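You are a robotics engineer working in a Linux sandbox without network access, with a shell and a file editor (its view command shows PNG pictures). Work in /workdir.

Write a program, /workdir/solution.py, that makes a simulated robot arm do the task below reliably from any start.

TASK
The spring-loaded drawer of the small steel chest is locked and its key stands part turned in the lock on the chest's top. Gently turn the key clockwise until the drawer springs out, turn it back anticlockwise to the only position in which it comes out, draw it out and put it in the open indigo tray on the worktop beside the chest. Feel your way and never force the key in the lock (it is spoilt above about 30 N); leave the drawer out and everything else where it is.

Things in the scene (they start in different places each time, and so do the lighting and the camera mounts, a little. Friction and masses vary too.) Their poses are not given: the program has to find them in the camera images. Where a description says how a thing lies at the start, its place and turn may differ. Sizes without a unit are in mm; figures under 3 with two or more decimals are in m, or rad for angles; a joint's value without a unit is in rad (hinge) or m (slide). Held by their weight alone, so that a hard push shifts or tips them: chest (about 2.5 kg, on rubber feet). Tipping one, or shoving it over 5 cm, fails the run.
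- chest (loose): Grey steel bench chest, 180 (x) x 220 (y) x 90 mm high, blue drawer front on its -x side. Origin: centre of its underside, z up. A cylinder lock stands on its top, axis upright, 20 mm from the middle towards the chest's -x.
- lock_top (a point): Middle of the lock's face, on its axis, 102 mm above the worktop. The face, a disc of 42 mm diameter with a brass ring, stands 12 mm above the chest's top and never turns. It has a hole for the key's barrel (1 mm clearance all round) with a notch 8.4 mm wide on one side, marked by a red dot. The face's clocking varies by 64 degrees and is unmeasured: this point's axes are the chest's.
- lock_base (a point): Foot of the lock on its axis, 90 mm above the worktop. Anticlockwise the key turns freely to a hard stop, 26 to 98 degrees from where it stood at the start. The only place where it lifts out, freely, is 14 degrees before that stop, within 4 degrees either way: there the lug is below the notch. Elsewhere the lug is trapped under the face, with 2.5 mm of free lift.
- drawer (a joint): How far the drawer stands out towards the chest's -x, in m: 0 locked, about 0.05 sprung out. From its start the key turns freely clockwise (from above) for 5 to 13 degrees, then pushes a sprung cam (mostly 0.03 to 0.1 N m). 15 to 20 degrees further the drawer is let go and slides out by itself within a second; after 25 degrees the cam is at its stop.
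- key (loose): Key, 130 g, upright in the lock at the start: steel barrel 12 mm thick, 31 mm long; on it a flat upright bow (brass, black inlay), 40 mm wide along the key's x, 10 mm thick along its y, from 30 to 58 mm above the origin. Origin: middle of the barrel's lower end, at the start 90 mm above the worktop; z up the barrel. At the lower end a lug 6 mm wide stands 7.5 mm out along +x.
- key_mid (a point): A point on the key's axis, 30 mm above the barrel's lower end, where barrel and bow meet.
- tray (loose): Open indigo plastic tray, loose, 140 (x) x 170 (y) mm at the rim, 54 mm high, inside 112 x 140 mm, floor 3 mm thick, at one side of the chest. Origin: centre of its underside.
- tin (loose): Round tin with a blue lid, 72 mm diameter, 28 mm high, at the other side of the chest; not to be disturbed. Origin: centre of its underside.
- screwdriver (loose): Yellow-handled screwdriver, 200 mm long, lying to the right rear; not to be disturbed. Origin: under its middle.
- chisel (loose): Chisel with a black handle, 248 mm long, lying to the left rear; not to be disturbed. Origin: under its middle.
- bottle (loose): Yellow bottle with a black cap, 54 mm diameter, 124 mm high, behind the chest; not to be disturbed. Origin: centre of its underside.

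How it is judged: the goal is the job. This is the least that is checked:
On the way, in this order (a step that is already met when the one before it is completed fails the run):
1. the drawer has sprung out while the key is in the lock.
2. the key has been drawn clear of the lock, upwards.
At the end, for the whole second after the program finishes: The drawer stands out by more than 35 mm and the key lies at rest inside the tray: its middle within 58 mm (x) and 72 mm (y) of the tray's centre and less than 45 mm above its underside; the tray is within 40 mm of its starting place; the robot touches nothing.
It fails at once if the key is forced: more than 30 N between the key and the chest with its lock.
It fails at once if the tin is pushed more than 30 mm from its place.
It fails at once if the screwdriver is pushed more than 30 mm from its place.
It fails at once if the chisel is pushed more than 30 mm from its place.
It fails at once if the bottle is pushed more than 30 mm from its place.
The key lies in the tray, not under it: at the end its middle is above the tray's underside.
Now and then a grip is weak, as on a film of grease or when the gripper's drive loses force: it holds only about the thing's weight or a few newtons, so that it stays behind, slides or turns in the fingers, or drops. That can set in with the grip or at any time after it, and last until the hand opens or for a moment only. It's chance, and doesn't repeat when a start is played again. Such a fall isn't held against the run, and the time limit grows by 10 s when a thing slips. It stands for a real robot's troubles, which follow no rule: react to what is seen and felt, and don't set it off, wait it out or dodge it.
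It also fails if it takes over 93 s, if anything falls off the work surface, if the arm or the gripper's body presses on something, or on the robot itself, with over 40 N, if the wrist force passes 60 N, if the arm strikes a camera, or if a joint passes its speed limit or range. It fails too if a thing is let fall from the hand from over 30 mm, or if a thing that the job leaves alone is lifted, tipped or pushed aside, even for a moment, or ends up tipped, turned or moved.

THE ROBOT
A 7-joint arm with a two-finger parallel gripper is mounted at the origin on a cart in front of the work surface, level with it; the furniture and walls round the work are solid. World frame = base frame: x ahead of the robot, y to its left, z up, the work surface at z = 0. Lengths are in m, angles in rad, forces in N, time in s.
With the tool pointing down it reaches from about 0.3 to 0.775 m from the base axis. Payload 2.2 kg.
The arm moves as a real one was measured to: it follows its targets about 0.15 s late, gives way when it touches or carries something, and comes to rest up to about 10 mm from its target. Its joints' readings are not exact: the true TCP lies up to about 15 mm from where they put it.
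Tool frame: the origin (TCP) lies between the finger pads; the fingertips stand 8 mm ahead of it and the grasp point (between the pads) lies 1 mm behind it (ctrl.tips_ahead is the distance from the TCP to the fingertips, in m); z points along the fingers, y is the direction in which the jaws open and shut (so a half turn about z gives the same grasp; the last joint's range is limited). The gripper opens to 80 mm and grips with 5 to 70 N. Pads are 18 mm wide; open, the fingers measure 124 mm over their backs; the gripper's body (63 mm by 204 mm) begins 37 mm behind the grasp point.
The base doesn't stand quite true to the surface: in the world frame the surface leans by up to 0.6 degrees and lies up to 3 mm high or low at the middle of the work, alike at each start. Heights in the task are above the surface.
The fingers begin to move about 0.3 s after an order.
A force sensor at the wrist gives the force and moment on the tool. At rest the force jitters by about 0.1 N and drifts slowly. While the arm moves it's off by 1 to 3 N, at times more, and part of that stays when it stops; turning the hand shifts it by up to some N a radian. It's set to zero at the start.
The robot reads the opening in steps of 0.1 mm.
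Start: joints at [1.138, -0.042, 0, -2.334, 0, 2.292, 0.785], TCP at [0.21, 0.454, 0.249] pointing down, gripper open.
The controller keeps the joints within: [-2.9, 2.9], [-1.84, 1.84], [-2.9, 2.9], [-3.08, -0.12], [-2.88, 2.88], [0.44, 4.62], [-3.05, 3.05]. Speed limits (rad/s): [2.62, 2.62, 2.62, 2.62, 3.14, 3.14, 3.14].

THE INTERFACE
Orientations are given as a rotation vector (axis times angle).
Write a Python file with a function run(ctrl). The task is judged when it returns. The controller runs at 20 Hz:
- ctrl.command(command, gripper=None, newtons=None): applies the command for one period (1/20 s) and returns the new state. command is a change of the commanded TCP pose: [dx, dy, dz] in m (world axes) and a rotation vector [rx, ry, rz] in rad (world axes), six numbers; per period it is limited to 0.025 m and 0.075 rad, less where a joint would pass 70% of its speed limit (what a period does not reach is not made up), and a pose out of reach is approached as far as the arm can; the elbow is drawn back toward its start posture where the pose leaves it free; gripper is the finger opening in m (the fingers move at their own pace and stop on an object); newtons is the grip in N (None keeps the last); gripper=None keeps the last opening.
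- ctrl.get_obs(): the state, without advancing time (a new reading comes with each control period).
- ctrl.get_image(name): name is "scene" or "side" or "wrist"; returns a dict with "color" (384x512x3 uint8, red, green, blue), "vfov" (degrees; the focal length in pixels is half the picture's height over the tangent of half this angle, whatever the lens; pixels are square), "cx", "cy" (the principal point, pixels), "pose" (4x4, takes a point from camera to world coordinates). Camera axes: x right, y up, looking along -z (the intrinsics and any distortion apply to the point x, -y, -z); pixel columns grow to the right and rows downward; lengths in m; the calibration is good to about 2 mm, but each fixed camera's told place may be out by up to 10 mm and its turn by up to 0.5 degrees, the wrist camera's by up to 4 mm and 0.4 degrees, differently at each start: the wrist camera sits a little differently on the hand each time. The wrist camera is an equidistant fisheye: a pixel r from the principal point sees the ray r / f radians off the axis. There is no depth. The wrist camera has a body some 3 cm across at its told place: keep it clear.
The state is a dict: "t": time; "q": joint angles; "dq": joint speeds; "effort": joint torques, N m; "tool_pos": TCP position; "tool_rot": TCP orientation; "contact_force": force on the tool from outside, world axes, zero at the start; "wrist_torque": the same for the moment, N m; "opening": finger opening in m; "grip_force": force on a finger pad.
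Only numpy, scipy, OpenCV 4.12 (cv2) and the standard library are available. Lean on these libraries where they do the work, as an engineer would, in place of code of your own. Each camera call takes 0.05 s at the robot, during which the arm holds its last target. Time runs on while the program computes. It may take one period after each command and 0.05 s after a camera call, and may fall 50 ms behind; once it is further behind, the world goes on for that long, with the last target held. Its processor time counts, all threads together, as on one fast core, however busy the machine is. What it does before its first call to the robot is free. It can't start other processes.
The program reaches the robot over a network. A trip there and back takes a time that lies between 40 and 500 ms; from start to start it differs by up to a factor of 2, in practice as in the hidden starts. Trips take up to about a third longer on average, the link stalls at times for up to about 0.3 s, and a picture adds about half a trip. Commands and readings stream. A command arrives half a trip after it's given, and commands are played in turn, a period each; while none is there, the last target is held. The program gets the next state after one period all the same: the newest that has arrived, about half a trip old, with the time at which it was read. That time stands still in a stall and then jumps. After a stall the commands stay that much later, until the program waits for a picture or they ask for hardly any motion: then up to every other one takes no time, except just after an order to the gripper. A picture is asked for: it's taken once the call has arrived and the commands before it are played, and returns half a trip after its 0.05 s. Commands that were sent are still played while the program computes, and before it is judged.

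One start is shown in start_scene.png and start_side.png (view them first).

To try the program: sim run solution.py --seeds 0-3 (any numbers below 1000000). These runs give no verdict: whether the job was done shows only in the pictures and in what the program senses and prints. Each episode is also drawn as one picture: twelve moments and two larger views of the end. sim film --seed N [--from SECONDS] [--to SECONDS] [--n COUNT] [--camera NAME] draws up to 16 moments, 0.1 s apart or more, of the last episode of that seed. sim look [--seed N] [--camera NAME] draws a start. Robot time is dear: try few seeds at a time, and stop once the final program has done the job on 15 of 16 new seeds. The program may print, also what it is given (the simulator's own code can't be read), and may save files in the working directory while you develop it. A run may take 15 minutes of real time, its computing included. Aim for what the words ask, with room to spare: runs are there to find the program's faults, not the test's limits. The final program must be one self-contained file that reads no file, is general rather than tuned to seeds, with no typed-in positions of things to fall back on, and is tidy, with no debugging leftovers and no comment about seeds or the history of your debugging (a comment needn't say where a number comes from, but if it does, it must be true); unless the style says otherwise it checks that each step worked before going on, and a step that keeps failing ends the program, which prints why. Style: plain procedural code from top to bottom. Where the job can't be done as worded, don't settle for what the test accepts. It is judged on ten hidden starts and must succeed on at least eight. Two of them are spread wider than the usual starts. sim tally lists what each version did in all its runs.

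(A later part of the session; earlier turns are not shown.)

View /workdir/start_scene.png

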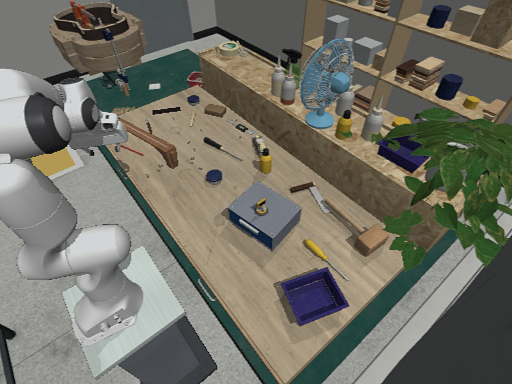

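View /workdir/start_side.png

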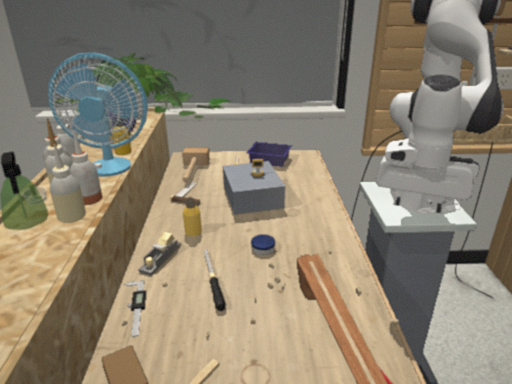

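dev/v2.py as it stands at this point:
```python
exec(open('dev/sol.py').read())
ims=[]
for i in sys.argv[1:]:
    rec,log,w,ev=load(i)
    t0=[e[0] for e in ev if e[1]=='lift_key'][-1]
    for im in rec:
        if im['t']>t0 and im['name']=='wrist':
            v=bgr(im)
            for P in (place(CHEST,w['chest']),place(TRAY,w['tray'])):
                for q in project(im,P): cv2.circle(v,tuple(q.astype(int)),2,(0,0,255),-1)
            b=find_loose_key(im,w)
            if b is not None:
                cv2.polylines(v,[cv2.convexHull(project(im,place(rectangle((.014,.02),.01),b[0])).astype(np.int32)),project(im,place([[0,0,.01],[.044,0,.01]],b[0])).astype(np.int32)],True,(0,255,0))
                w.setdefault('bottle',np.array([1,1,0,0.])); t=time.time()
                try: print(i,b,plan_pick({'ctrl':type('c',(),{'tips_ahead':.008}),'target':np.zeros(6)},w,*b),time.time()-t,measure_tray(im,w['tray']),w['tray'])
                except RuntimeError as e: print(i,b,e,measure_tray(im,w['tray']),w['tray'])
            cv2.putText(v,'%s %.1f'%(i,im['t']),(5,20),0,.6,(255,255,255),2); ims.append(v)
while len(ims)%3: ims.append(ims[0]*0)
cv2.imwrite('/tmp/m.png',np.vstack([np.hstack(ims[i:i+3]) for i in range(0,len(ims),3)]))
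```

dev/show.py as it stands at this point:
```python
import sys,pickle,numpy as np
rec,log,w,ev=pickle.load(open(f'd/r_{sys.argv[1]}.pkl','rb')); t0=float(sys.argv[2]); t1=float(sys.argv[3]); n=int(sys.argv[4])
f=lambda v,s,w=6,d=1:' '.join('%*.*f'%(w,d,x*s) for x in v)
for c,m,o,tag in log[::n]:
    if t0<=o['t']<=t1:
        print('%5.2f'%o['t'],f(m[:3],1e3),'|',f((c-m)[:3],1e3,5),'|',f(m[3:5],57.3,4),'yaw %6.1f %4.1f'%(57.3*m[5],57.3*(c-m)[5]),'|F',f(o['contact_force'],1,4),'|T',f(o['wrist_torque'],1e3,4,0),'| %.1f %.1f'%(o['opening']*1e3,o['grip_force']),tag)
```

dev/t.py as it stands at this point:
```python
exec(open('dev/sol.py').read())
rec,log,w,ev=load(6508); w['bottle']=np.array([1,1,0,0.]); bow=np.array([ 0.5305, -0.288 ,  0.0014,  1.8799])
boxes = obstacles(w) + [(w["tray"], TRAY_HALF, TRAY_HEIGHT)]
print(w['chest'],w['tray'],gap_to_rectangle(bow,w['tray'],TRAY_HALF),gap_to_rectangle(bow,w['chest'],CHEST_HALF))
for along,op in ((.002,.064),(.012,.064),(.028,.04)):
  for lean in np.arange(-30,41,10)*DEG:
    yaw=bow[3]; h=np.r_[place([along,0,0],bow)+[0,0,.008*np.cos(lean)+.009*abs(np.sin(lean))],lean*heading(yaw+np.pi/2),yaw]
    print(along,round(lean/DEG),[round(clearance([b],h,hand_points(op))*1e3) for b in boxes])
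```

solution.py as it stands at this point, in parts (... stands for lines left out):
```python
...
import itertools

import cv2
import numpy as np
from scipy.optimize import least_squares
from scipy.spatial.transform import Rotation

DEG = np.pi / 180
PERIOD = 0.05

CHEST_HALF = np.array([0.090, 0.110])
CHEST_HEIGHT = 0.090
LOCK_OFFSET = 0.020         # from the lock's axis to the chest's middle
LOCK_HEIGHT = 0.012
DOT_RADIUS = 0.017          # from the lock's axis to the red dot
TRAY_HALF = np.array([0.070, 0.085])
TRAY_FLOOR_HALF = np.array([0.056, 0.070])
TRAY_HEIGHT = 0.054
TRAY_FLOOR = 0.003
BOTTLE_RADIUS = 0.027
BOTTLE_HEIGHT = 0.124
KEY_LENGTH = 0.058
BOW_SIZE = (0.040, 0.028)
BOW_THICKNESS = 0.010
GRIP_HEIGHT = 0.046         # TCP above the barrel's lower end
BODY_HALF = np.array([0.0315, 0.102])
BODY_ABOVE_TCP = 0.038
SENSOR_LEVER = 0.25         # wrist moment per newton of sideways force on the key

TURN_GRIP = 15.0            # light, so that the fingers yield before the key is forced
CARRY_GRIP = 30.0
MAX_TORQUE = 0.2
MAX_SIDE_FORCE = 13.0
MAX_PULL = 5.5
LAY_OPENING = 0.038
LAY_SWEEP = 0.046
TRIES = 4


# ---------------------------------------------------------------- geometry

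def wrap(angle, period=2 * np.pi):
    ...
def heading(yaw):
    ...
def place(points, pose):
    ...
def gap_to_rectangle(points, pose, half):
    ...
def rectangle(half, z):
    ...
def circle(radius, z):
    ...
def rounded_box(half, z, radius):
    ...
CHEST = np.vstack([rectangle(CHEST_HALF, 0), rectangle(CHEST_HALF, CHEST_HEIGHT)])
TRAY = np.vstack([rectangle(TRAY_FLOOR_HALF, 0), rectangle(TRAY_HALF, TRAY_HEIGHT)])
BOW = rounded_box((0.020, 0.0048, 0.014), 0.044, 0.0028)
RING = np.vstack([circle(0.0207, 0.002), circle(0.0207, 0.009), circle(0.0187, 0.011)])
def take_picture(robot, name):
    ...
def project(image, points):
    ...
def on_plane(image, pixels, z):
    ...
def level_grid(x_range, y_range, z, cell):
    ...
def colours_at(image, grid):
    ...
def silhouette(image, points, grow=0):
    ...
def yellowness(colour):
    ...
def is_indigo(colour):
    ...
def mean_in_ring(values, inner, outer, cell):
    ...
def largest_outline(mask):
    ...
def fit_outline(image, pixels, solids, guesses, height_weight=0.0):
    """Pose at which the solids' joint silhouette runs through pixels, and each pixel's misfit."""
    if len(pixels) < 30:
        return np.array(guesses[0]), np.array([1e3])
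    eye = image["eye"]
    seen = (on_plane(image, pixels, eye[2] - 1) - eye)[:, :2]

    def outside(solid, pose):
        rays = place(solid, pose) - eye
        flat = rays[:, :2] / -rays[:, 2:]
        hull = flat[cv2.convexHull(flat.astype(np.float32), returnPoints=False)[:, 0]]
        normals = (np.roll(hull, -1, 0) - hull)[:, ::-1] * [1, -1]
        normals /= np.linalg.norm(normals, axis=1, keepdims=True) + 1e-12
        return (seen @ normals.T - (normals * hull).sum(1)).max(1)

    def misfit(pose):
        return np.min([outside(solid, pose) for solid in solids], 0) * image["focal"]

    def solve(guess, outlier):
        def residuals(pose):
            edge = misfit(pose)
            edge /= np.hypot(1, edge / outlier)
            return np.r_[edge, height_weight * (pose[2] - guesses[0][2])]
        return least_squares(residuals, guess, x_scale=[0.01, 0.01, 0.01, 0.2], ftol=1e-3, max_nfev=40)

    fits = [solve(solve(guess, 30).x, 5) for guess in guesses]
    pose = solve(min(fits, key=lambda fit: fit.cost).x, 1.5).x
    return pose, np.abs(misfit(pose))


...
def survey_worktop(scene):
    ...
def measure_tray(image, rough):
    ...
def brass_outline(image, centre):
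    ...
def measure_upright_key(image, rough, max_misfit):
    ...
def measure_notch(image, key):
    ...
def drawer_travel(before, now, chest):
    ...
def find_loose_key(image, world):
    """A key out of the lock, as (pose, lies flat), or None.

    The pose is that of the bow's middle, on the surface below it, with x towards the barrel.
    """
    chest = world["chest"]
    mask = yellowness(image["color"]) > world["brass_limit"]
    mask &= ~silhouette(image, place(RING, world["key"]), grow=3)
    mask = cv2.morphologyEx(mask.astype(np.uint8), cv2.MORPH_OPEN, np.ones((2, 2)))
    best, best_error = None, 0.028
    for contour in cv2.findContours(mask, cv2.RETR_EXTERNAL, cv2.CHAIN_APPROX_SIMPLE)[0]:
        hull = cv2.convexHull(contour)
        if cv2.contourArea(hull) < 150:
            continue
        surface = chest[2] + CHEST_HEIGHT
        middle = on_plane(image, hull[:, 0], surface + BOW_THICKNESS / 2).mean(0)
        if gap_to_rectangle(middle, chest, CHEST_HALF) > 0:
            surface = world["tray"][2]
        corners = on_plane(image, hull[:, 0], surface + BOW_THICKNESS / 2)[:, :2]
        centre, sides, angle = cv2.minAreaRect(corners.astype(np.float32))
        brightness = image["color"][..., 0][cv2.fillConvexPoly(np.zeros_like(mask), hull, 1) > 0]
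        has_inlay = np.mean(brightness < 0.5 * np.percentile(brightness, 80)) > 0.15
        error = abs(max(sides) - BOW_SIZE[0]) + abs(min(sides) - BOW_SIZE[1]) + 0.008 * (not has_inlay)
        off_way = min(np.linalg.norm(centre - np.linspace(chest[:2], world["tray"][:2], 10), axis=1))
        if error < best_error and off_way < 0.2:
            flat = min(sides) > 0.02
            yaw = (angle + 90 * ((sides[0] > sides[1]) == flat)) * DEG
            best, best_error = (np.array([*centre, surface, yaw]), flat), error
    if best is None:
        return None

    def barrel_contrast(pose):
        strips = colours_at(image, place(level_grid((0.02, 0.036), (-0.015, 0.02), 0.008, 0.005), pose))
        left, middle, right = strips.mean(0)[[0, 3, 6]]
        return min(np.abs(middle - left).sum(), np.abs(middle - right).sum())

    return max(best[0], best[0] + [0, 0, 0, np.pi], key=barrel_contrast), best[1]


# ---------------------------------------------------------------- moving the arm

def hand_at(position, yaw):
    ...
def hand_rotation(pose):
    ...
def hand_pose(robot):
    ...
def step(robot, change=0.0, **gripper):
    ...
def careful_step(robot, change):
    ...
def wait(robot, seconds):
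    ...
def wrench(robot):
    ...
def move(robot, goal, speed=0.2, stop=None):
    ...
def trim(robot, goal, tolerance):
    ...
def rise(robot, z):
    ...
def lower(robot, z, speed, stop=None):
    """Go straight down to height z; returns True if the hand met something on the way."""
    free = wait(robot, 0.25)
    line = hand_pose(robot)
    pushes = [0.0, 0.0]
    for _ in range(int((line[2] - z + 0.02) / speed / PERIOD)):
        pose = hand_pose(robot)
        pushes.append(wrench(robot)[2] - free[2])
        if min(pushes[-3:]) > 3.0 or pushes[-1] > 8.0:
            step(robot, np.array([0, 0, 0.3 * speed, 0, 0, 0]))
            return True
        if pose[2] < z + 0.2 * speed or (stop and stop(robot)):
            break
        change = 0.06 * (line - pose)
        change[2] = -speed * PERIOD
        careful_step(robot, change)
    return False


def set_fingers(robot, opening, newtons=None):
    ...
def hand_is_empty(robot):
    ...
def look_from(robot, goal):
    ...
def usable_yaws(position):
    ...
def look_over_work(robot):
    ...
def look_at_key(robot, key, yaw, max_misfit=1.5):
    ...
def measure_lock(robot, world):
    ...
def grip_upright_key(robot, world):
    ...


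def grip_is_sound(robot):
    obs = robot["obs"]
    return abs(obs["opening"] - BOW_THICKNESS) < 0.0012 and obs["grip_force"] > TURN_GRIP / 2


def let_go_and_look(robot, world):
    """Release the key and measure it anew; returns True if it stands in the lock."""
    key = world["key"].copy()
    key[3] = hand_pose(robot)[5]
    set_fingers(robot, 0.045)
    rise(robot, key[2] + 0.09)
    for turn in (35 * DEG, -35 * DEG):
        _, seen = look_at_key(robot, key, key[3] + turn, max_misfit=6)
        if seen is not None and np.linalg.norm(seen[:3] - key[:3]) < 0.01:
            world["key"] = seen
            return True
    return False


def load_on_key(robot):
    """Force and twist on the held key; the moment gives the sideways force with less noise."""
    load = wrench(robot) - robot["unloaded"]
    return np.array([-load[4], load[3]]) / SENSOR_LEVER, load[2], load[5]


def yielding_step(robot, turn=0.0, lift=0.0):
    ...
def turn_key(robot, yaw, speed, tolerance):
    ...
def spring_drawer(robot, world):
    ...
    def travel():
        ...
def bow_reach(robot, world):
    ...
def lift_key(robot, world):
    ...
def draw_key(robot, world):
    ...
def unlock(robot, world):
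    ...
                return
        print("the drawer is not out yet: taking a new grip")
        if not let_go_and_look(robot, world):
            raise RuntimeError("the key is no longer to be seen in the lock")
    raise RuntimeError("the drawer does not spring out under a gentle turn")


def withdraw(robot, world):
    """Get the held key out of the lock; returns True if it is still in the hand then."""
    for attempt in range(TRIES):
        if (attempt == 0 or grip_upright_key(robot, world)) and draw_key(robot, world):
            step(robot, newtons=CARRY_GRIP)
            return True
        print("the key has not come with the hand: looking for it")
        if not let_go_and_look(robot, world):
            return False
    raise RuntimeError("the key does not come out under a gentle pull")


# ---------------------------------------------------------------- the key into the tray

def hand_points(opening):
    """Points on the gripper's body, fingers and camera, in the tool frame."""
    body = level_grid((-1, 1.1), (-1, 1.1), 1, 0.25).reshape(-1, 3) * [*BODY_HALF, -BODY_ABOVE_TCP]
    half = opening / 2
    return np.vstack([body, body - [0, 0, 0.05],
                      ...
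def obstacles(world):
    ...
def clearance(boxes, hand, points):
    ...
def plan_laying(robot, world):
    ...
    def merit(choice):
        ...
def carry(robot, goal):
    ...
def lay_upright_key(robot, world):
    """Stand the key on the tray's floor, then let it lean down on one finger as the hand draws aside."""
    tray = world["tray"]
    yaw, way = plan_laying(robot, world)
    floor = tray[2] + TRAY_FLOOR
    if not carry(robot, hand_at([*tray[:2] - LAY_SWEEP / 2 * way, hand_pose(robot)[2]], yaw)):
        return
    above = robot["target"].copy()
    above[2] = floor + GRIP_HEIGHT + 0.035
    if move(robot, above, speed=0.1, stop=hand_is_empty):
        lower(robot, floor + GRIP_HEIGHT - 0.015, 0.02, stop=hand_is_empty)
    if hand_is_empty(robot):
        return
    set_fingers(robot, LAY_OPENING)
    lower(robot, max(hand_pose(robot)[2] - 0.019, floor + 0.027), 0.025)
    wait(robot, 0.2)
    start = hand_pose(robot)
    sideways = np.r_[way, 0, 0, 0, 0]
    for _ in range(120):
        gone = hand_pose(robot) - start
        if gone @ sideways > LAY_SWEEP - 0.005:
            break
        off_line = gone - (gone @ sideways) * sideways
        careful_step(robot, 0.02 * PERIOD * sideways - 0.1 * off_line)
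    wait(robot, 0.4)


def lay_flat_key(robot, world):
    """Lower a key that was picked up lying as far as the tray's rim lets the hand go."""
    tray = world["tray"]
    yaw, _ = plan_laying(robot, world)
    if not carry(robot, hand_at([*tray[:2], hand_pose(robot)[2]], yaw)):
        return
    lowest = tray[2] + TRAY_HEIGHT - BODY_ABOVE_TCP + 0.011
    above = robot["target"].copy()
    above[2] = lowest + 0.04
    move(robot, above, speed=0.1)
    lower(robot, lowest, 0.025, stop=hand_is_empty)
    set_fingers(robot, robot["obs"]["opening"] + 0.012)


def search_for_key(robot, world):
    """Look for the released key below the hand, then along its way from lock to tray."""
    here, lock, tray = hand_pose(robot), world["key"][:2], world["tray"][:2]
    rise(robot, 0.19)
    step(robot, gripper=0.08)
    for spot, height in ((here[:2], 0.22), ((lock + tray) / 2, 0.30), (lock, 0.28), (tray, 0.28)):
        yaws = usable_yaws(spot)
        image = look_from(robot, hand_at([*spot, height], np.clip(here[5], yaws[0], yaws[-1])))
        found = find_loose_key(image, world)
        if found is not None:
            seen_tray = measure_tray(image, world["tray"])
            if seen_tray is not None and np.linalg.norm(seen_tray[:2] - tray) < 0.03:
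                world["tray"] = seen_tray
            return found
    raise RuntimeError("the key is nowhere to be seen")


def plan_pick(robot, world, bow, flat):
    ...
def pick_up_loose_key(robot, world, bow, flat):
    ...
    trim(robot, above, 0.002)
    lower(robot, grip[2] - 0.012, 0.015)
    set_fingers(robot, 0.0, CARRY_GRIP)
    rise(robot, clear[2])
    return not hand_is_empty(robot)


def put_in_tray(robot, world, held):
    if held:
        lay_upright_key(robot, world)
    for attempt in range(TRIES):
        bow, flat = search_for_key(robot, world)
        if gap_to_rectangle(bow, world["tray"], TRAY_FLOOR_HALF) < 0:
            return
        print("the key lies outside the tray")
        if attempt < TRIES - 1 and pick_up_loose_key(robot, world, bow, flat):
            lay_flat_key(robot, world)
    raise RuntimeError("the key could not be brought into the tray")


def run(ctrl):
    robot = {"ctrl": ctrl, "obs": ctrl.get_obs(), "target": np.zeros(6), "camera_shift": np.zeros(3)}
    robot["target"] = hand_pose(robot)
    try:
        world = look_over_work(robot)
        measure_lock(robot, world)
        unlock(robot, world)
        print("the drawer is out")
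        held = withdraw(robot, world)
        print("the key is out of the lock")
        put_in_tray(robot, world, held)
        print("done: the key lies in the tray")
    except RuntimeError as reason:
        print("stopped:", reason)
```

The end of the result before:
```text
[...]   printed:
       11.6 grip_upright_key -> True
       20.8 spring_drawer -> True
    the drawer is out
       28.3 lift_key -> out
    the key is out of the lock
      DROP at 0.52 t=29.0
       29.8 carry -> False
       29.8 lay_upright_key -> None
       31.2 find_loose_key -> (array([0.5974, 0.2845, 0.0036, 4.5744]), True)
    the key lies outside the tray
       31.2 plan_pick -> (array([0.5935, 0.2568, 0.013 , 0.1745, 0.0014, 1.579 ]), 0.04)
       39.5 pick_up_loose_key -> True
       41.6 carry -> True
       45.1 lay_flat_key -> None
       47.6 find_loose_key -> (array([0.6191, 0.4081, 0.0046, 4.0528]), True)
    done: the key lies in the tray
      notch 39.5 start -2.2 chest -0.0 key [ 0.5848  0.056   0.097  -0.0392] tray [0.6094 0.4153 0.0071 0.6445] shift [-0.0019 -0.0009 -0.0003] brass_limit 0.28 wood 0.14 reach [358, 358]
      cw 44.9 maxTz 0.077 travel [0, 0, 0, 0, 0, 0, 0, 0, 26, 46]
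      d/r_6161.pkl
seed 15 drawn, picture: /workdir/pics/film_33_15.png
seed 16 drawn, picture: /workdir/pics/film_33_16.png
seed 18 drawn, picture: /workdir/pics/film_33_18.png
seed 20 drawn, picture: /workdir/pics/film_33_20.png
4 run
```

```bash
cd /workdir; python3 dev/v2.py 3579 9462 6161 >/dev/null; python3 dev/show.py 5539 12.6 14.5 2; echo; python3 dev/show.py 9462 38.5 41.5 4; python3 dev/show.py 9462 60.5 64 4; echo;  python3 dev/show.py 2133 59 64 5; sim film --seed 12 --from 60 --to 64.2 --n 12 --camera wrist
```

View /tmp/m.png

```text
12.68  632.7   32.5  142.9 |   3.1  -2.3   0.7 | -0.0 -0.0 yaw   -7.7  1.1 |F  0.4  0.3 -0.1 |T   19    4  -13 | 9.9 15.0 grip_upri/set_finge
12.91  632.7   32.5  142.9 |   3.1  -2.3   0.7 | -0.1 -0.0 yaw   -7.7  1.1 |F  0.4  0.4 -0.1 |T   14   -7  -20 | 10.0 5.3 spring_dr
13.01  632.7   32.5  142.9 |   3.1  -2.3   0.7 | -0.1 -0.0 yaw   -7.7  1.1 |F  0.5  0.5  0.1 |T   32  -16  -18 | 10.0 5.3 spring_dr
13.23  632.7   32.5  142.9 |   3.1  -2.3   0.7 | -0.1 -0.0 yaw   -7.7  1.1 |F  0.5  0.4  0.0 |T   31  -16  -19 | 10.0 5.3 spring_dr
13.33  632.7   32.5  142.9 |   3.1  -2.3   0.7 | -0.1 -0.0 yaw   -7.7  1.1 |F  0.3  0.4  0.1 |T   27   -8  -11 | 10.0 5.3 spring_dr
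13.43  632.7   32.5  142.9 |   3.1  -2.3   0.7 | -0.1 -0.0 yaw   -7.7  1.1 |F  0.4  0.3  0.0 |T   28  -15  -13 | 10.0 5.3 spring_dr
13.66  632.7   32.5  142.9 |   3.1  -2.3   0.7 | -0.1 -0.0 yaw   -7.7  1.1 |F  0.5  0.5  0.1 |T   41  -12   -8 | 10.0 5.3 spring_dr
13.76  632.7   32.5  142.8 |   3.1  -2.3   0.7 | -0.1 -0.0 yaw   -7.7  1.1 |F  0.5  0.5  0.1 |T   42  -19  -10 | 10.0 5.3 spring_dr
13.98  632.7   32.5  142.9 |   3.1  -2.4   0.7 | -0.1 -0.0 yaw   -7.7  1.1 |F  0.5  0.6  0.1 |T   45  -16  -24 | 10.0 5.3 spring_dr
14.08  632.7   32.5  142.8 |   3.1  -2.4   0.7 | -0.1 -0.0 yaw   -7.7  1.1 |F  0.3  0.4  0.1 |T   48   -6  -19 | 10.0 5.3 spring_dr
14.18  632.7   32.5  142.9 |   3.1  -2.3   0.7 | -0.1 -0.0 yaw   -7.7  1.1 |F  0.4  0.6  0.2 |T   45  -10  -22 | 10.0 5.3 spring_dr
14.42  632.7   32.5  142.9 |   3.1  -2.4   0.7 | -0.1 -0.0 yaw   -7.7  1.1 |F  0.4  0.4  0.0 |T   60   -7  -11 | 10.0 5.3 let_go_an/set_finge

38.55  570.7   62.6  116.1 |   5.4   0.8  -5.3 | -0.1  0.1 yaw   66.2  0.4 |F -0.2 -0.3 -0.2 |T  -36   -4    5 | 40.0 0.0 pick_up_l/lower
38.75  570.7   62.6  113.2 |   5.4   0.7  -5.4 | -0.1  0.0 yaw   66.2  0.4 |F  0.0 -0.4  0.5 |T  -32   15   10 | 40.0 0.0 pick_up_l/lower
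38.95  570.6   62.6  110.2 |   5.5   0.7  -5.4 | -0.1  0.0 yaw   66.2  0.4 |F  0.3 -0.4 -0.1 |T  -26   -1    9 | 40.0 0.0 pick_up_l/lower
39.15  570.6   62.6  107.2 |   5.6   0.7  -5.4 | -0.1  0.0 yaw   66.2  0.4 |F -0.1  0.1  0.0 |T  -31    2   12 | 40.0 0.0 pick_up_l/lower
39.35  570.5   62.5  104.3 |   5.7   0.7  -5.5 | -0.1  0.0 yaw   66.2  0.4 |F -0.0 -0.2  0.4 |T  -41    8    4 | 40.0 0.0 pick_up_l/lower
39.55  570.6   62.5  103.8 |   5.6   0.7  -2.7 | -0.0  0.0 yaw   66.2  0.4 |F -2.9 -0.4  4.8 |T -135  573  -34 | 40.0 2.4 pick_up_l/lower
39.75  570.6   62.5  103.8 |   5.6   0.7  -2.8 | -0.0  0.0 yaw   66.2  0.4 |F -3.4 -0.6  4.6 |T -132  657  -31 | 40.0 2.3 pick_up_l/set_finge
39.95  571.0   62.4  104.0 |   5.2   0.8  -2.9 | -0.0 -0.1 yaw   66.2  0.5 |F  0.7 -0.6  0.4 |T  -36  -52   15 | 37.8 0.0 pick_up_l/set_finge
40.15  570.9   62.5  103.8 |   5.3   0.7  -2.8 | -0.0 -0.0 yaw   66.2  0.4 |F  0.3 -0.3  0.1 |T  -32   -4   16 | 19.4 0.0 pick_up_l/set_finge
40.35  570.8   62.7  103.7 |   5.4   0.5  -2.6 | -0.0 -0.0 yaw   66.2  0.4 |F  0.2 -0.2 -0.1 |T  -29   -6    1 | 1.5 0.0 pick_up_l/set_finge
40.55  570.9   62.6  103.7 |   5.3   0.6  -2.0 | -0.0 -0.0 yaw   66.2  0.4 |F  0.3 -0.2 -0.1 |T  -35   -2   15 | 0.4 0.0 pick_up_l/move
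40.75  571.2   62.7  103.9 |   5.0   0.5  10.7 |  0.0 -0.1 yaw   66.2  0.4 |F -0.1 -0.4 -0.4 |T  -29   31    9 | 0.4 0.0 pick_up_l/move
40.95  577.3   63.4  109.9 |  -1.1  -0.2  25.8 |  0.1 -0.9 yaw   66.2  0.4 |F  0.8  0.2 -0.6 |T  -33   17    9 | 0.4 0.0 pick_up_l/move
41.15  582.4   63.9  129.4 |  -6.2  -0.7  24.6 |  0.2 -2.0 yaw   66.2  0.4 |F  0.3 -0.2 -1.3 |T  -26   39   20 | 0.4 0.0 pick_up_l/move
41.35  582.0   64.0  151.4 |  -5.8  -0.8   8.7 |  0.3 -2.0 yaw   66.2  0.5 |F -0.0 -0.6  0.5 |T  -38   53    7 | 0.4 0.0 move
60.68  603.0   75.7  120.3 |   5.6   0.8  -5.2 |  0.0  0.1 yaw  142.0  0.5 |F -0.1 -0.8  0.1 |T  -76  -23  -15 | 64.0 0.0 pick_up_l/lower
60.88  603.0   75.7  117.3 |   5.6   0.7  -5.2 |  0.0  0.1 yaw  142.0  0.5 |F -0.4 -0.4  0.4 |T  -79  -28   -3 | 64.0 0.0 pick_up_l/lower
61.08  603.0   75.7  114.3 |   5.6   0.7  -5.3 |  0.0  0.1 yaw  142.0  0.5 |F -0.1 -0.4  0.4 |T  -80  -25   -9 | 64.0 0.0 pick_up_l/lower
61.28  603.0   75.7  111.3 |   5.6   0.6  -5.3 |  0.0  0.1 yaw  142.0  0.5 |F -0.0 -1.0  0.3 |T  -71  -27    1 | 64.0 0.0 pick_up_l/lower
61.48  602.9   75.7  108.4 |   5.7   0.6  -5.3 |  0.0  0.1 yaw  142.0  0.5 |F -0.2 -0.6 -0.3 |T  -77  -24  -13 | 64.0 0.0 pick_up_l/lower
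61.68  602.8   75.7  105.4 |   5.8   0.6  -5.4 |  0.0  0.1 yaw  142.0  0.5 |F -0.3 -0.2 -0.0 |T  -69  -37    0 | 64.0 0.0 pick_up_l/lower
61.88  602.9   75.7  104.1 |   5.8   0.5  -7.1 |  0.0  0.0 yaw  142.1  0.5 |F -2.5 -1.0  4.3 |T  -30  412   69 | 64.0 2.0 pick_up_l/lower
62.08  602.9   75.7  104.1 |   5.7   0.5  -2.6 |  0.0  0.0 yaw  142.1  0.5 |F -3.1 -1.3  4.1 |T  -76  568  102 | 64.0 1.9 pick_up_l/set_finge
62.28  602.9   75.7  104.1 |   5.7   0.5  -2.6 |  0.0  0.0 yaw  142.1  0.5 |F -2.9 -1.2  4.0 |T  -72  536   99 | 64.0 1.9 pick_up_l/set_finge
62.48  603.1   76.0  104.2 |   5.5   0.2  -2.7 |  0.1 -0.0 yaw  142.1  0.5 |F  0.0 -0.3  0.4 |T  -68  -30    3 | 48.3 0.0 pick_up_l/set_finge
62.68  603.2   75.7  104.2 |   5.5   0.5  -2.6 |  0.1 -0.0 yaw  142.1  0.5 |F -0.1 -0.4  0.1 |T  -71  -20   -4 | 28.3 0.0 pick_up_l/set_finge
62.88  603.1   75.8  104.1 |   5.5   0.4  -2.6 |  0.1 -0.0 yaw  142.1  0.5 |F -0.1 -0.6  0.3 |T  -81  -12   -6 | 8.3 0.0 pick_up_l/set_finge
63.08  603.1   75.8  104.1 |   5.5   0.4  -2.6 |  0.1 -0.0 yaw  142.1  0.5 |F -0.1 -0.5  0.1 |T  -85  -31   -2 | 0.4 0.0 pick_up_l/set_finge
63.28  603.1   75.8  104.1 |   5.5   0.4  -0.1 |  0.1 -0.0 yaw  142.1  0.5 |F -0.1 -0.4  0.3 |T  -74  -29   -3 | 0.4 0.0 pick_up_l/move
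63.48  604.1   76.0  105.0 |   4.5   0.2  14.9 |  0.1 -0.1 yaw  142.1  0.5 |F -0.5 -0.3  0.1 |T  -87   20   -8 | 0.4 0.0 pick_up_l/move
63.68  611.5   76.9  114.2 |  -2.8  -0.7  26.9 |  0.3 -1.2 yaw  142.1  0.5 |F -0.4 -1.2 -0.5 |T  -73    1   13 | 0.4 0.0 pick_up_l/move
63.88  614.7   77.3  136.1 |  -6.1  -1.1  20.9 |  0.4 -2.0 yaw  142.1  0.5 |F  0.4 -0.5 -0.2 |T  -70   19   -2 | 0.4 0.0 pick_up_l/move

59.02  417.1 -267.7   48.7 |   4.1  -5.3  -3.0 |  0.1 -0.7 yaw  -51.8  0.5 |F -0.4  0.3  0.1 |T  -32  -33    7 | 29.7 0.0 lay_uprig/set_finge
59.27  417.2 -267.7   48.7 |   4.0  -5.2  -3.0 |  0.1 -0.7 yaw  -51.7  0.4 |F -0.1  0.4  0.2 |T  -37  -36   15 | 37.9 0.0 lay_uprig/set_finge
59.52  417.2 -267.8   48.7 |   4.0  -5.2  -3.0 |  0.1 -0.7 yaw  -51.7  0.3 |F -0.3  0.3  0.2 |T  -32  -49    7 | 38.0 0.0 lay_uprig/lower
59.77  417.2 -267.8   48.7 |   4.1  -5.1  -6.7 |  0.1 -0.7 yaw  -51.6  0.3 |F -0.2  0.5  0.1 |T  -21  -33    8 | 38.0 0.0 lay_uprig/lower
60.02  416.5 -267.5   44.9 |   4.8  -5.5  -9.1 |  0.1 -0.7 yaw  -51.5  0.2 |F -0.2  0.3  0.4 |T  -19  -28   19 | 38.0 0.0 lay_uprig/lower
60.27  416.5 -267.6   37.8 |   5.0  -5.5  -8.3 |  0.1 -0.7 yaw  -51.5  0.1 |F -0.3  0.2  0.7 |T  -29  -39    8 | 38.0 0.0 lay_uprig/lower
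60.52  416.8 -267.8   31.8 |   4.8  -5.3  -6.0 |  0.1 -0.7 yaw  -51.5  0.1 |F -0.3  0.0  0.5 |T  -24  -34   12 | 38.0 0.0 lay_uprig
60.77  417.3 -268.2   28.2 |   2.0  -6.8  -2.2 |  0.0 -0.7 yaw  -51.4  0.0 |F -0.1  0.6 -0.0 |T  -32  -49   17 | 38.0 0.0 lay_uprig
61.02  415.5 -271.3   28.2 |  -0.3  -6.5  -1.6 | -0.0 -0.7 yaw  -51.7  0.3 |F  0.0  0.7 -0.0 |T  -38  -47   30 | 38.0 0.0 lay_uprig
61.27  412.8 -275.4   28.2 |  -2.3  -4.7  -1.0 | -0.0 -0.6 yaw  -52.1  0.9 |F -0.4  0.4  0.5 |T  -21  -26   11 | 38.0 0.0 lay_uprig
61.52  409.4 -277.9   27.5 |  -3.8  -4.1   0.5 |  0.0 -0.5 yaw  -52.3  1.5 |F -0.1  0.5  0.7 |T    2  -73   21 | 38.0 0.1 lay_uprig
61.77  406.0 -280.0   26.6 |  -5.0  -4.1   2.6 |  0.1 -0.6 yaw  -52.0  1.5 |F  0.4  0.2  0.5 |T   47 -136   11 | 38.0 0.2 lay_uprig
62.02  402.0 -282.9   25.6 |  -5.6  -3.6   5.2 |  0.1 -0.6 yaw  -51.7  1.4 |F  0.8  0.6  0.5 |T   62 -128   10 | 38.0 0.3 lay_uprig
62.27  398.0 -285.6   25.6 |  -6.1  -3.3   7.3 |  0.1 -0.6 yaw  -51.5  1.3 |F  0.5  0.4 -0.2 |T   24  -96   26 | 38.0 0.2 lay_uprig
62.52  393.5 -288.4   27.7 |  -5.9  -3.2   6.7 |  0.1 -0.7 yaw  -51.4  1.2 |F -0.1  0.4 -0.1 |T  -32  -23    4 | 38.0 0.0 lay_uprig
62.69  389.8 -290.2   28.3 |  -6.1  -4.4   6.8 |  0.1 -0.6 yaw  -51.4  1.2 |F -0.5  0.5 -0.9 |T   35   94   -2 | 38.0 0.3 lay_uprig
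63.02  386.3 -292.3   28.7 |  -5.6  -5.0   6.8 |  0.1 -0.6 yaw  -51.4  1.2 |F -0.2  0.9 -1.0 |T    3  -73   17 | 38.0 0.3 lay_uprig
63.27  382.7 -295.6   29.0 |  -4.2  -3.8   6.7 |  0.1 -0.6 yaw  -51.5  1.2 |F -0.3  0.4 -0.5 |T  -12  -73   14 | 38.0 0.3 lay_uprig
63.52  379.9 -298.3   29.4 |  -1.4  -1.1   6.3 |  0.1 -0.6 yaw  -51.5  1.2 |F -0.0  0.2 -0.6 |T  -24  -51   -4 | 38.0 0.3 lay_uprig
63.77  380.3 -297.9   29.7 |  -1.7  -1.5  12.6 |  0.1 -0.7 yaw  -51.4  1.1 |F -0.2  0.2 -0.3 |T  -33  -30   10 | 38.0 0.3 move
picture: /workdir/pics/part_2_12.png
```

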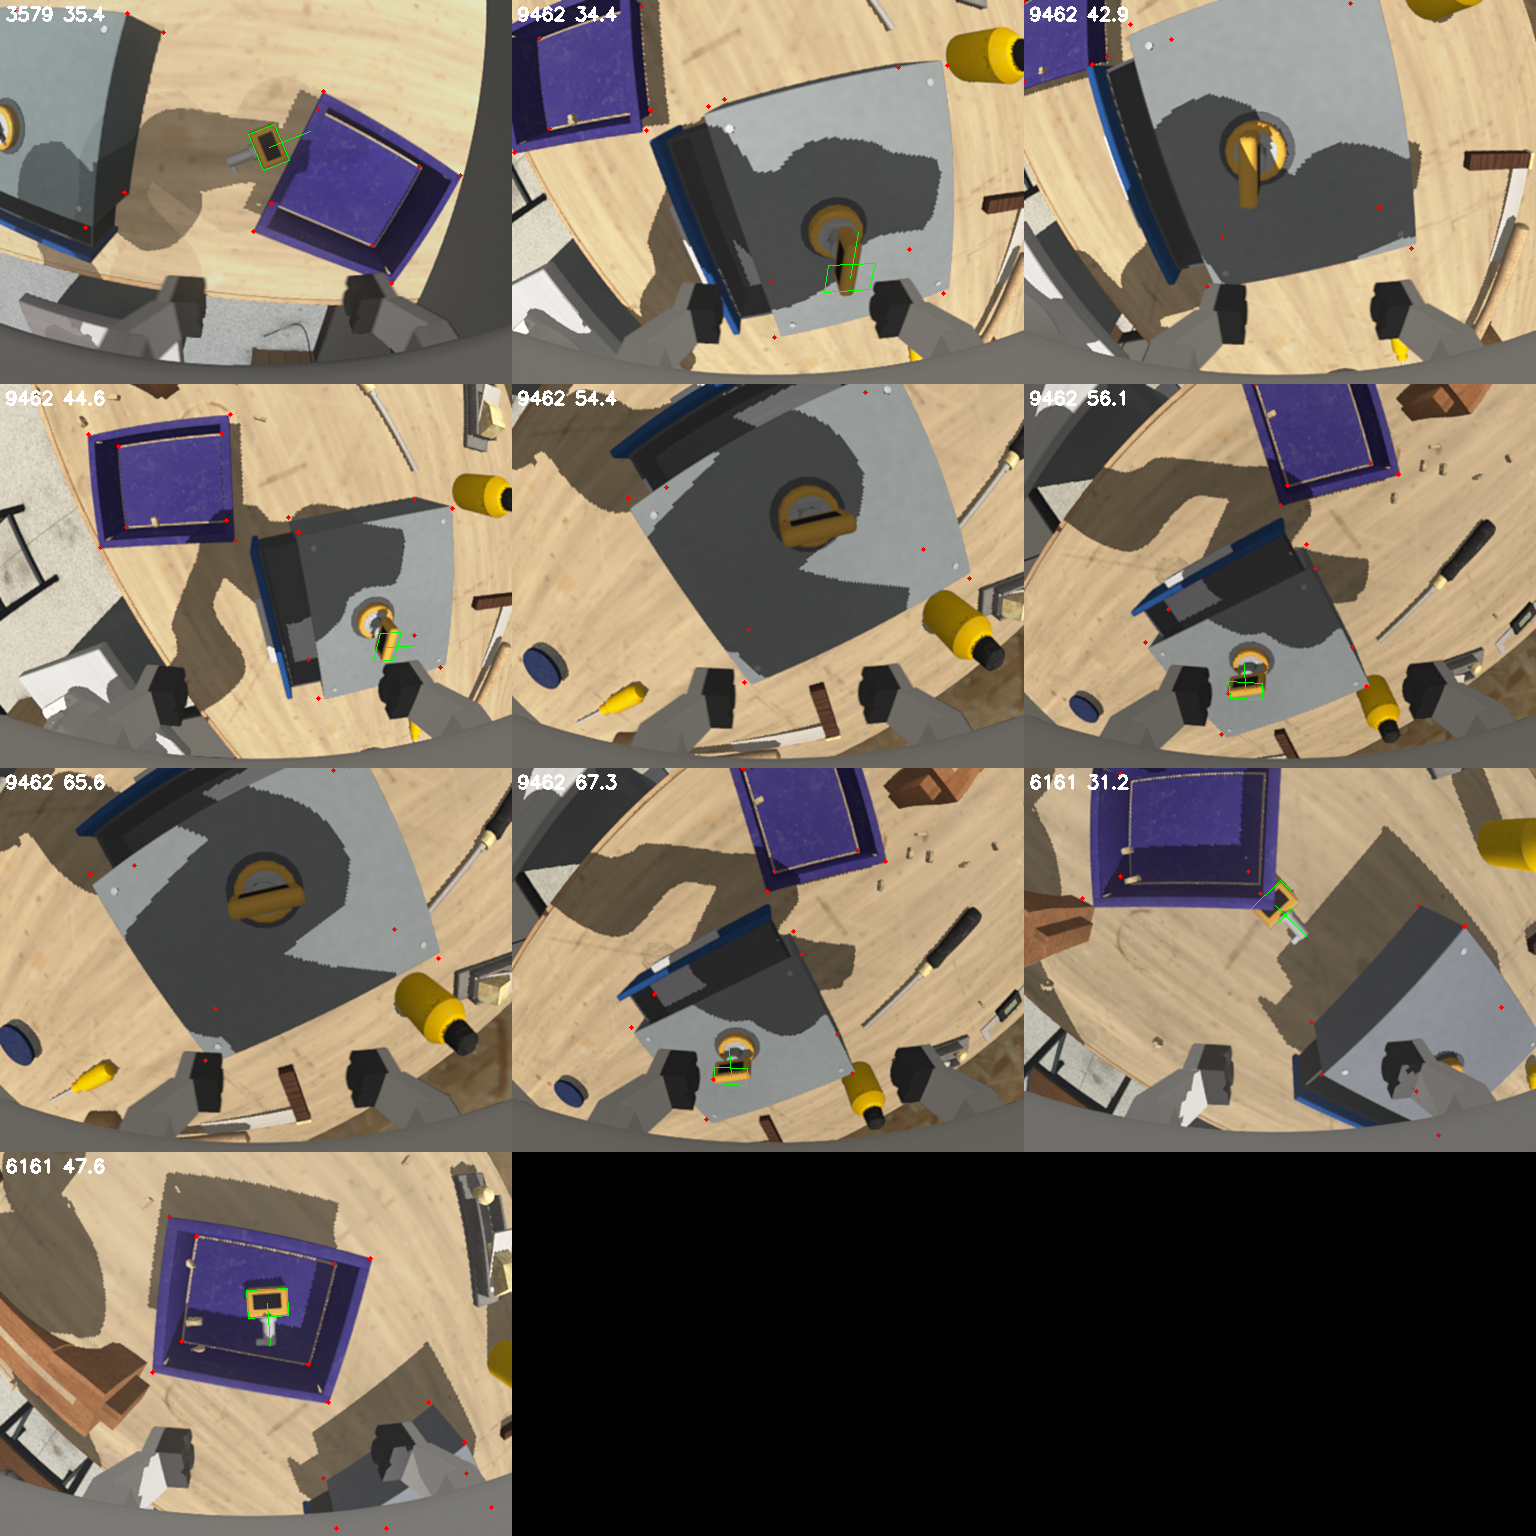

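View /workdir/pics/part_2_12.png

```bash
cd /workdir; python3 dev/show.py 5539 64 68 5; sim film --seed 13 --from 64 --to 68 --n 12 --camera wrist
```

View /workdir/pics/part_3_13.png

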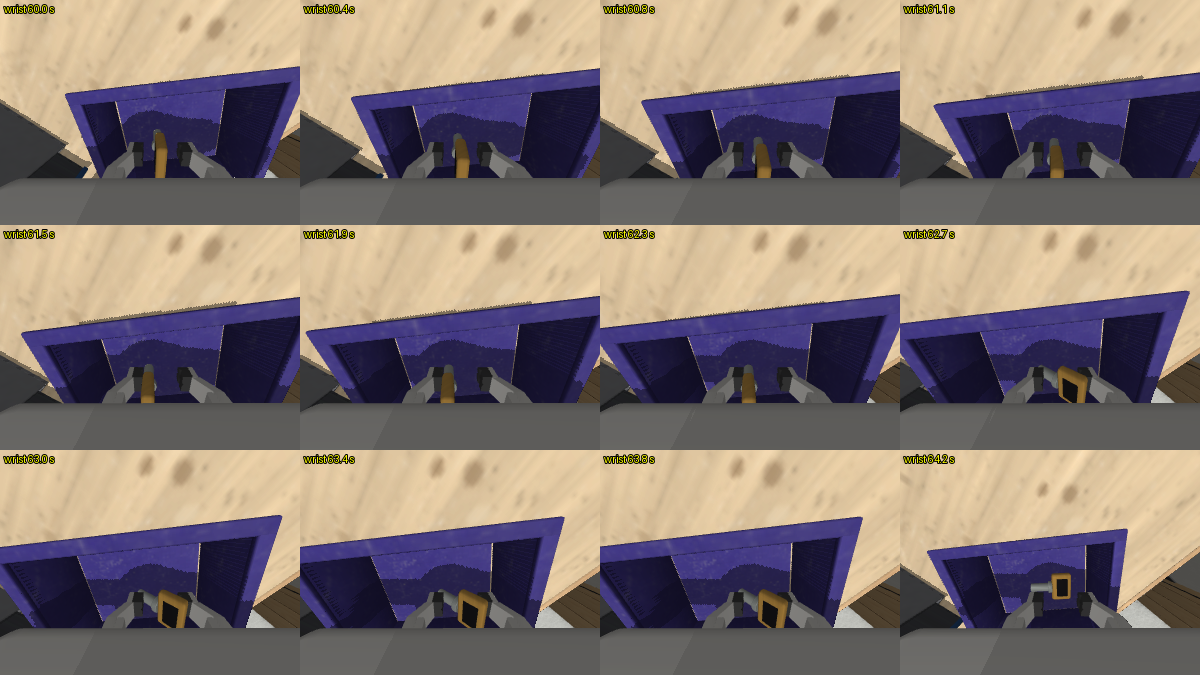

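```text
64.14  502.2 -222.5   41.8 |   5.9  -3.9  -8.7 | -0.4 -0.2 yaw   66.4  0.5 |F  0.1 -0.4  0.6 |T  -19   35   13 | 38.0 0.0 lay_uprig/lower
64.37  502.6 -222.7   35.9 |   5.7  -3.8  -7.8 | -0.5 -0.2 yaw   66.4  0.5 |F -0.2  0.2  0.2 |T  -32   10    4 | 38.0 0.0 lay_uprig
64.64  503.1 -222.9   30.7 |   5.2  -3.5  -2.6 | -0.5 -0.2 yaw   66.4  0.5 |F  0.0 -0.2 -0.3 |T  -34   19   -1 | 38.0 0.0 lay_uprig
64.89  503.8 -223.2   31.0 |   7.3  -4.5  -2.9 | -0.5 -0.3 yaw   66.4  0.5 |F  0.1 -0.0 -0.3 |T  -19   23   -9 | 38.0 0.0 lay_uprig
65.14  507.1 -224.6   32.1 |   8.5  -5.1  -4.4 | -0.6 -0.6 yaw   66.4  0.5 |F  0.5 -0.2  0.1 |T  -22   36    0 | 38.0 0.0 lay_uprig
65.39  512.2 -226.9   31.4 |   8.0  -4.9  -4.3 | -0.8 -0.9 yaw   66.4  0.5 |F -0.0  0.2 -0.3 |T  -23   31   -5 | 38.0 0.0 lay_uprig
65.64  517.6 -229.3   30.5 |   7.1  -4.5  -3.4 | -0.9 -1.2 yaw   66.4  0.5 |F -0.5 -0.5  0.0 |T   11  113    4 | 38.0 0.2 lay_uprig
65.89  522.9 -231.7   30.3 |   6.4  -4.2  -3.0 | -1.0 -1.3 yaw   66.4  0.5 |F -0.8 -0.4  0.6 |T   29  128   -2 | 38.0 0.2 lay_uprig
66.14  527.6 -233.8   30.3 |   6.3  -4.2  -2.9 | -0.8 -0.8 yaw   66.4  0.5 |F -0.1 -0.4 -0.2 |T   21   89   10 | 38.0 0.1 lay_uprig
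66.39  532.2 -235.9   30.6 |   6.2  -4.1  -2.9 | -0.6 -0.4 yaw   66.4  0.5 |F -0.7  0.4 -0.2 |T   11   86    2 | 38.0 0.2 lay_uprig
66.64  536.8 -237.9   31.1 |   6.2  -4.0  -3.4 | -0.5 -0.2 yaw   66.4  0.5 |F -0.7  0.3  0.2 |T  -24   32  -13 | 38.0 0.0 lay_uprig
66.89  541.5 -240.0   30.1 |   6.1  -3.9  -2.4 | -0.5 -0.2 yaw   66.4  0.5 |F  0.3  0.2 -1.2 |T  -32    7  -17 | 38.0 0.2 lay_uprig
67.14  545.3 -241.6   29.8 |   2.3  -2.3  -2.2 | -0.5 -0.1 yaw   66.4  0.5 |F -0.2 -0.1 -0.4 |T    6   59   -5 | 38.0 0.8 lay_uprig
67.39  545.5 -241.8   29.6 |   2.1  -2.2  -0.3 | -0.4 -0.1 yaw   66.4  0.5 |F -0.3  0.1 -0.1 |T    7   84   -9 | 38.0 1.0 move
67.64  546.5 -242.2   30.5 |   1.1  -1.7  15.0 | -0.5 -0.1 yaw   66.4  0.5 |F -0.2 -0.0 -1.1 |T   -3   60   -4 | 38.0 0.4 move
67.89  552.1 -244.7   42.1 |  -4.5   0.8  32.0 | -0.6 -0.4 yaw   66.4  0.5 |F  0.5  0.0 -0.9 |T  -33   14   -1 | 38.0 0.0 move
picture: /workdir/pics/part_3_13.png
```

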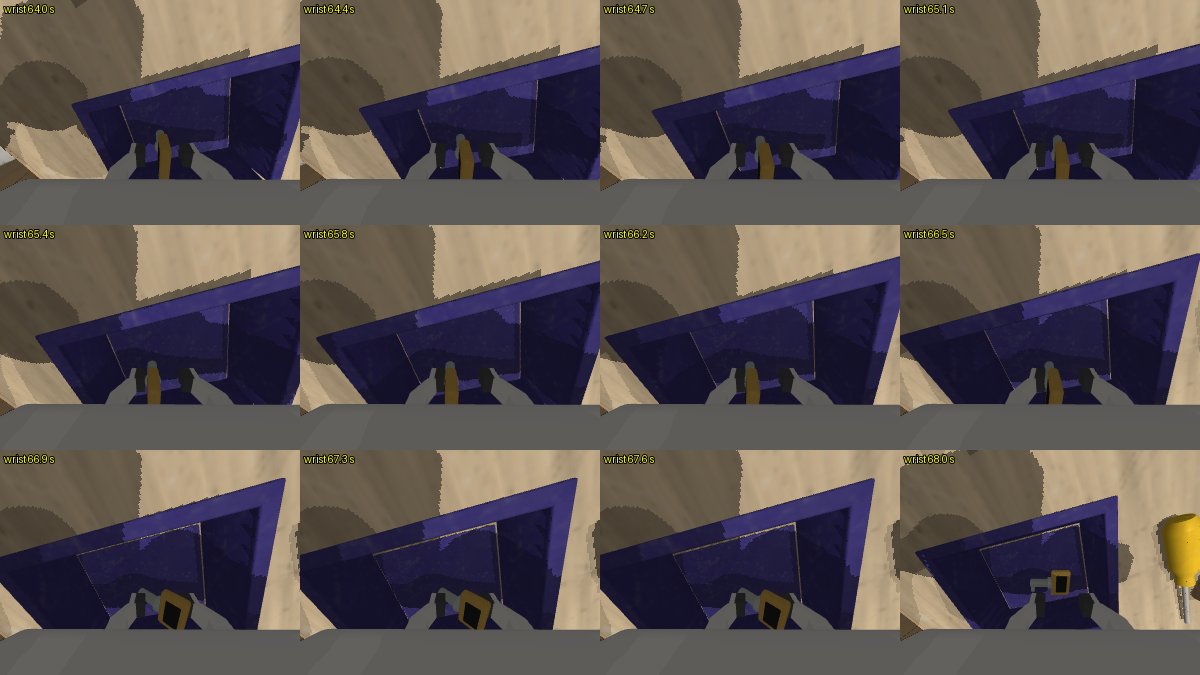

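```bash
cd /workdir; python3 - <<'E'
s=open('solution.py').read()
def rep(a,b):
    global s
    assert s.count(a)==1,(a,s.count(a)); s=s.replace(a,b)
def sect(a,b,new):
    global s
    i=s.index(a); j=s.index(b,i); s=s[:i]+new+s[j:]
sect('    lower(robot, max(hand_pose(robot)[2] - 0.019','def lay_flat_key','''    unloaded = wait(robot, 0.15)
    start = hand_pose(robot)
    sink = np.clip(start[2] - floor - 0.029, 0, 0.018)
    speed = 0.02

    def path(along):
        return start + [*along * way, -np.interp(along, (0.016, 0.038), (0, sink)), 0, 0, 0]

    for _ in range(120):
        pose = hand_pose(robot)
        along = (pose - start)[:2] @ way
        if along > LAY_SWEEP - 0.005:
            break
        ahead = along + ARM_LAG * speed
        change = path(ahead + speed * PERIOD) - path(ahead) + 0.1 * (path(along) - pose)
        if wrench(robot)[2] - unloaded[2] > 1.5:
            change[2] = max(change[2], 0.0002)
        careful_step(robot, change)
    wait(robot, 0.4)


''')
rep('LAY_OPENING = 0.038\nLAY_SWEEP = 0.046','LAY_OPENING = 0.036\nLAY_SWEEP = 0.052')
rep('PERIOD = 0.05\n','PERIOD = 0.05\nARM_LAG = 0.25              # from a command to the reading that shows it\n')
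rep('pose[2] < z + 0.2 * speed','pose[2] < z + ARM_LAG * speed')
rep('np.array([0, 0, 0.3 * speed, 0, 0, 0])','np.array([0, 0, ARM_LAG * speed + 0.001, 0, 0, 0])')
rep('''    def barrel_contrast(pose):''','''    def barrel_likeness(pose):''')
rep('''        return min(np.abs(middle - left).sum(), np.abs(middle - right).sum())
''','''        contrast = min(np.abs(middle - left).sum(), np.abs(middle - right).sum()) / (middle.sum() + 30)
        return min(contrast, 0.25) - 3 * abs(yellowness(middle))
''')
rep('key=barrel_contrast','key=barrel_likeness')

sect('def let_go_and_look','def load_on_key','''def key_stands_in_lock(robot, world):
    """Look at the lock from either side; if the key stands there, note its pose."""
    key = world["key"]
    for turn in (35 * DEG, -35 * DEG):
        _, seen = look_at_key(robot, key, key[3] + turn, max_misfit=6)
        if seen is not None and np.linalg.norm(seen[:2] - key[:2]) < 0.01:
            world["key"] = seen
            return True
    return False


def let_go_and_look(robot, world):
    """Release the key and measure it anew; returns True if it stands in the lock."""
    world["key"][3] = hand_pose(robot)[5]
    set_fingers(robot, 0.045)
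    rise(robot, world["key"][2] + 0.09)
    return key_stands_in_lock(robot, world)


''')
sect('def withdraw','# ---------------------------------------------------------------- the key into','''def withdraw(robot, world, gripped):
    """Get the key out of the lock; returns True if it is still in the hand then."""
    for _ in range(TRIES):
        if (gripped or grip_upright_key(robot, world)) and draw_key(robot, world):
            step(robot, newtons=CARRY_GRIP)
            return True
        print("the key has not come with the hand: looking for it")
        gripped = False
        if not let_go_and_look(robot, world):
            return False
    raise RuntimeError("the key does not come out under a gentle pull")


''')
rep('''    """Look for the released key below the hand, then along its way from lock to tray."""''','''    """Look for the released key below the hand, then along its way from lock to tray.

    Returns what find_loose_key does, or None if the key is back in the lock.
    """''')
rep('''        found = find_loose_key(image, world)
''','''        if measure_upright_key(image, world["key"], 6) is not None and key_stands_in_lock(robot, world):
            return None
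        found = find_loose_key(image, world)
''')
sect('def put_in_tray','def run(ctrl)','''def put_in_tray(robot, world):
    """From the gripped key in the lock to the key seen in the tray, fetching it if it falls."""
    if withdraw(robot, world, gripped=True):
        print("the key is out of the lock")
        lay_upright_key(robot, world)
    for tries_left in reversed(range(TRIES)):
        found = search_for_key(robot, world)
        if found is not None and gap_to_rectangle(found[0], world["tray"], TRAY_FLOOR_HALF) < 0:
            return
        if not tries_left:
            raise RuntimeError("the key could not be brought into the tray")
        if found is None:
            print("the key has fallen back into the lock")
            if withdraw(robot, world, gripped=False):
                lay_upright_key(robot, world)
        else:
            print("the key lies outside the tray")
            if pick_up_loose_key(robot, world, *found):
                lay_flat_key(robot, world)


''')
rep('''        held = withdraw(robot, world)
        print("the key is out of the lock")
        put_in_tray(robot, world, held)
''','''        put_in_tray(robot, world)
''')
rep('''    if len(pixels) < 30:''','''    if len(pixels) < 30:''')
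rep('''            step(robot, newtons=CARRY_GRIP)
''','''            step(robot, newtons=CARRY_GRIP)
            world["key"][3] = world["notch"]
''')
open('solution.py','w').write(s)
E
cat > dev/t.py <<'E'
exec(open('dev/sol.py').read())
for i in (3579,9462,6161,4528,8272,6508,3187,9862,2133,2528,5539):
    rec,log,w,ev=load(i); w.setdefault('bottle',np.array([1,1,0,0.]))
    t0=[e[0] for e in ev if e[1]=='lift_key'][-1]
    for im in rec:
        if im['t']>t0 and im['name']=='wrist':
            b=find_loose_key(im,w); p=None
            if b is not None:
                try: p=plan_pick({'ctrl':type('c',(),{'tips_ahead':.008}),'target':np.zeros(6)},w,*b)
                except RuntimeError: p='no room'
            print(i,round(im['t'],1),measure_upright_key(im,w['key'],6),b,p)
E
python3 dev/t.py
```

```text
3579 35.4 None (array([ 0.46  , -0.27  ,  0.0017,  2.0649]), True) (array([ 0.4468, -0.2454,  0.0131, -0.5236,  0.0038, -1.578 ]), 0.04)
9462 34.4 [0.5746 0.1093 0.1008 1.2904] (array([0.5718, 0.0624, 0.0994, 4.2685]), False) (array([ 0.5718,  0.0624,  0.1074, -0.    ,  0.    ,  1.1559]), 0.04)
9462 42.9 [0.5735 0.1064 0.0973 1.0809] None None
9462 44.6 [0.5785 0.0976 0.0883 1.1674] (array([0.5837, 0.0641, 0.0994, 2.7071]), True) (array([ 0.5819,  0.0649,  0.1074,  0.    ,  0.    , -0.8506]), 0.064)
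9462 54.4 [0.5744 0.1057 0.098  1.1153] None None
9462 56.1 [0.5795 0.1026 0.0942 1.1413] (array([0.6055, 0.0745, 0.0994, 5.5962]), True) (array([ 0.607 ,  0.0732,  0.1074,  0.    ,  0.    , -0.663 ]), 0.064)
9462 65.6 [0.5747 0.1056 0.0977 1.0848] None None
9462 67.3 [0.5797 0.1024 0.0938 1.1426] (array([0.6053, 0.0748, 0.0994, 2.4593]), True) (array([ 0.6038,  0.0761,  0.1074,  0.    ,  0.    , -0.6624]), 0.064)
6161 31.2 None (array([0.5978, 0.2849, 0.0071, 4.5744]), True) (array([ 0.5976,  0.2829,  0.0185,  0.5164, -0.0866,  1.4047]), 0.064)
6161 47.6 None (array([0.6194, 0.4085, 0.0071, 4.0528]), True) no room
4528 35.7 None (array([ 0.4808, -0.1301,  0.    ,  1.1977]), True) (array([ 0.4815, -0.1282,  0.008 ,  0.    , -0.    , -1.9223]), 0.064)
4528 52.1 None (array([ 0.4361, -0.2761,  0.    ,  2.2625]), True) no room
8272 32.9 None (array([0.464 , 0.0386, 0.0938, 5.5   ]), True) (array([ 0.4654,  0.0372,  0.1018,  0.    ,  0.    , -0.7897]), 0.064)
8272 50.3 None (array([ 0.5959, -0.3275,  0.0007,  5.6232]), True) no room
6508 30.6 None (array([ 0.5305, -0.288 ,  0.0014,  1.8799]), True) no room
3187 26.3 None None None
3187 27.7 None None None
3187 29.2 None (array([ 0.5738,  0.2659, -0.0008,  6.1219]), False) no room
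3187 31.2 None (array([ 0.5751,  0.2379, -0.0008,  5.9623]), False) no room
9862 33.1 None (array([ 0.5321, -0.2123,  0.0001,  2.1778]), True) (array([ 0.5309, -0.2106,  0.0081,  0.    ,  0.    , -0.9905]), 0.064)
9862 50.8 None (array([ 0.554 , -0.3974,  0.0001,  2.3493]), True) no room
2133 66.2 None (array([ 0.3738, -0.3012, -0.0008,  0.6889]), True) no room
2528 42.8 None (array([ 0.581 , -0.3838, -0.001 ,  1.414 ]), True) no room
5539 70.0 None (array([ 0.5542, -0.258 ,  0.0004,  2.7315]), True) no room
```

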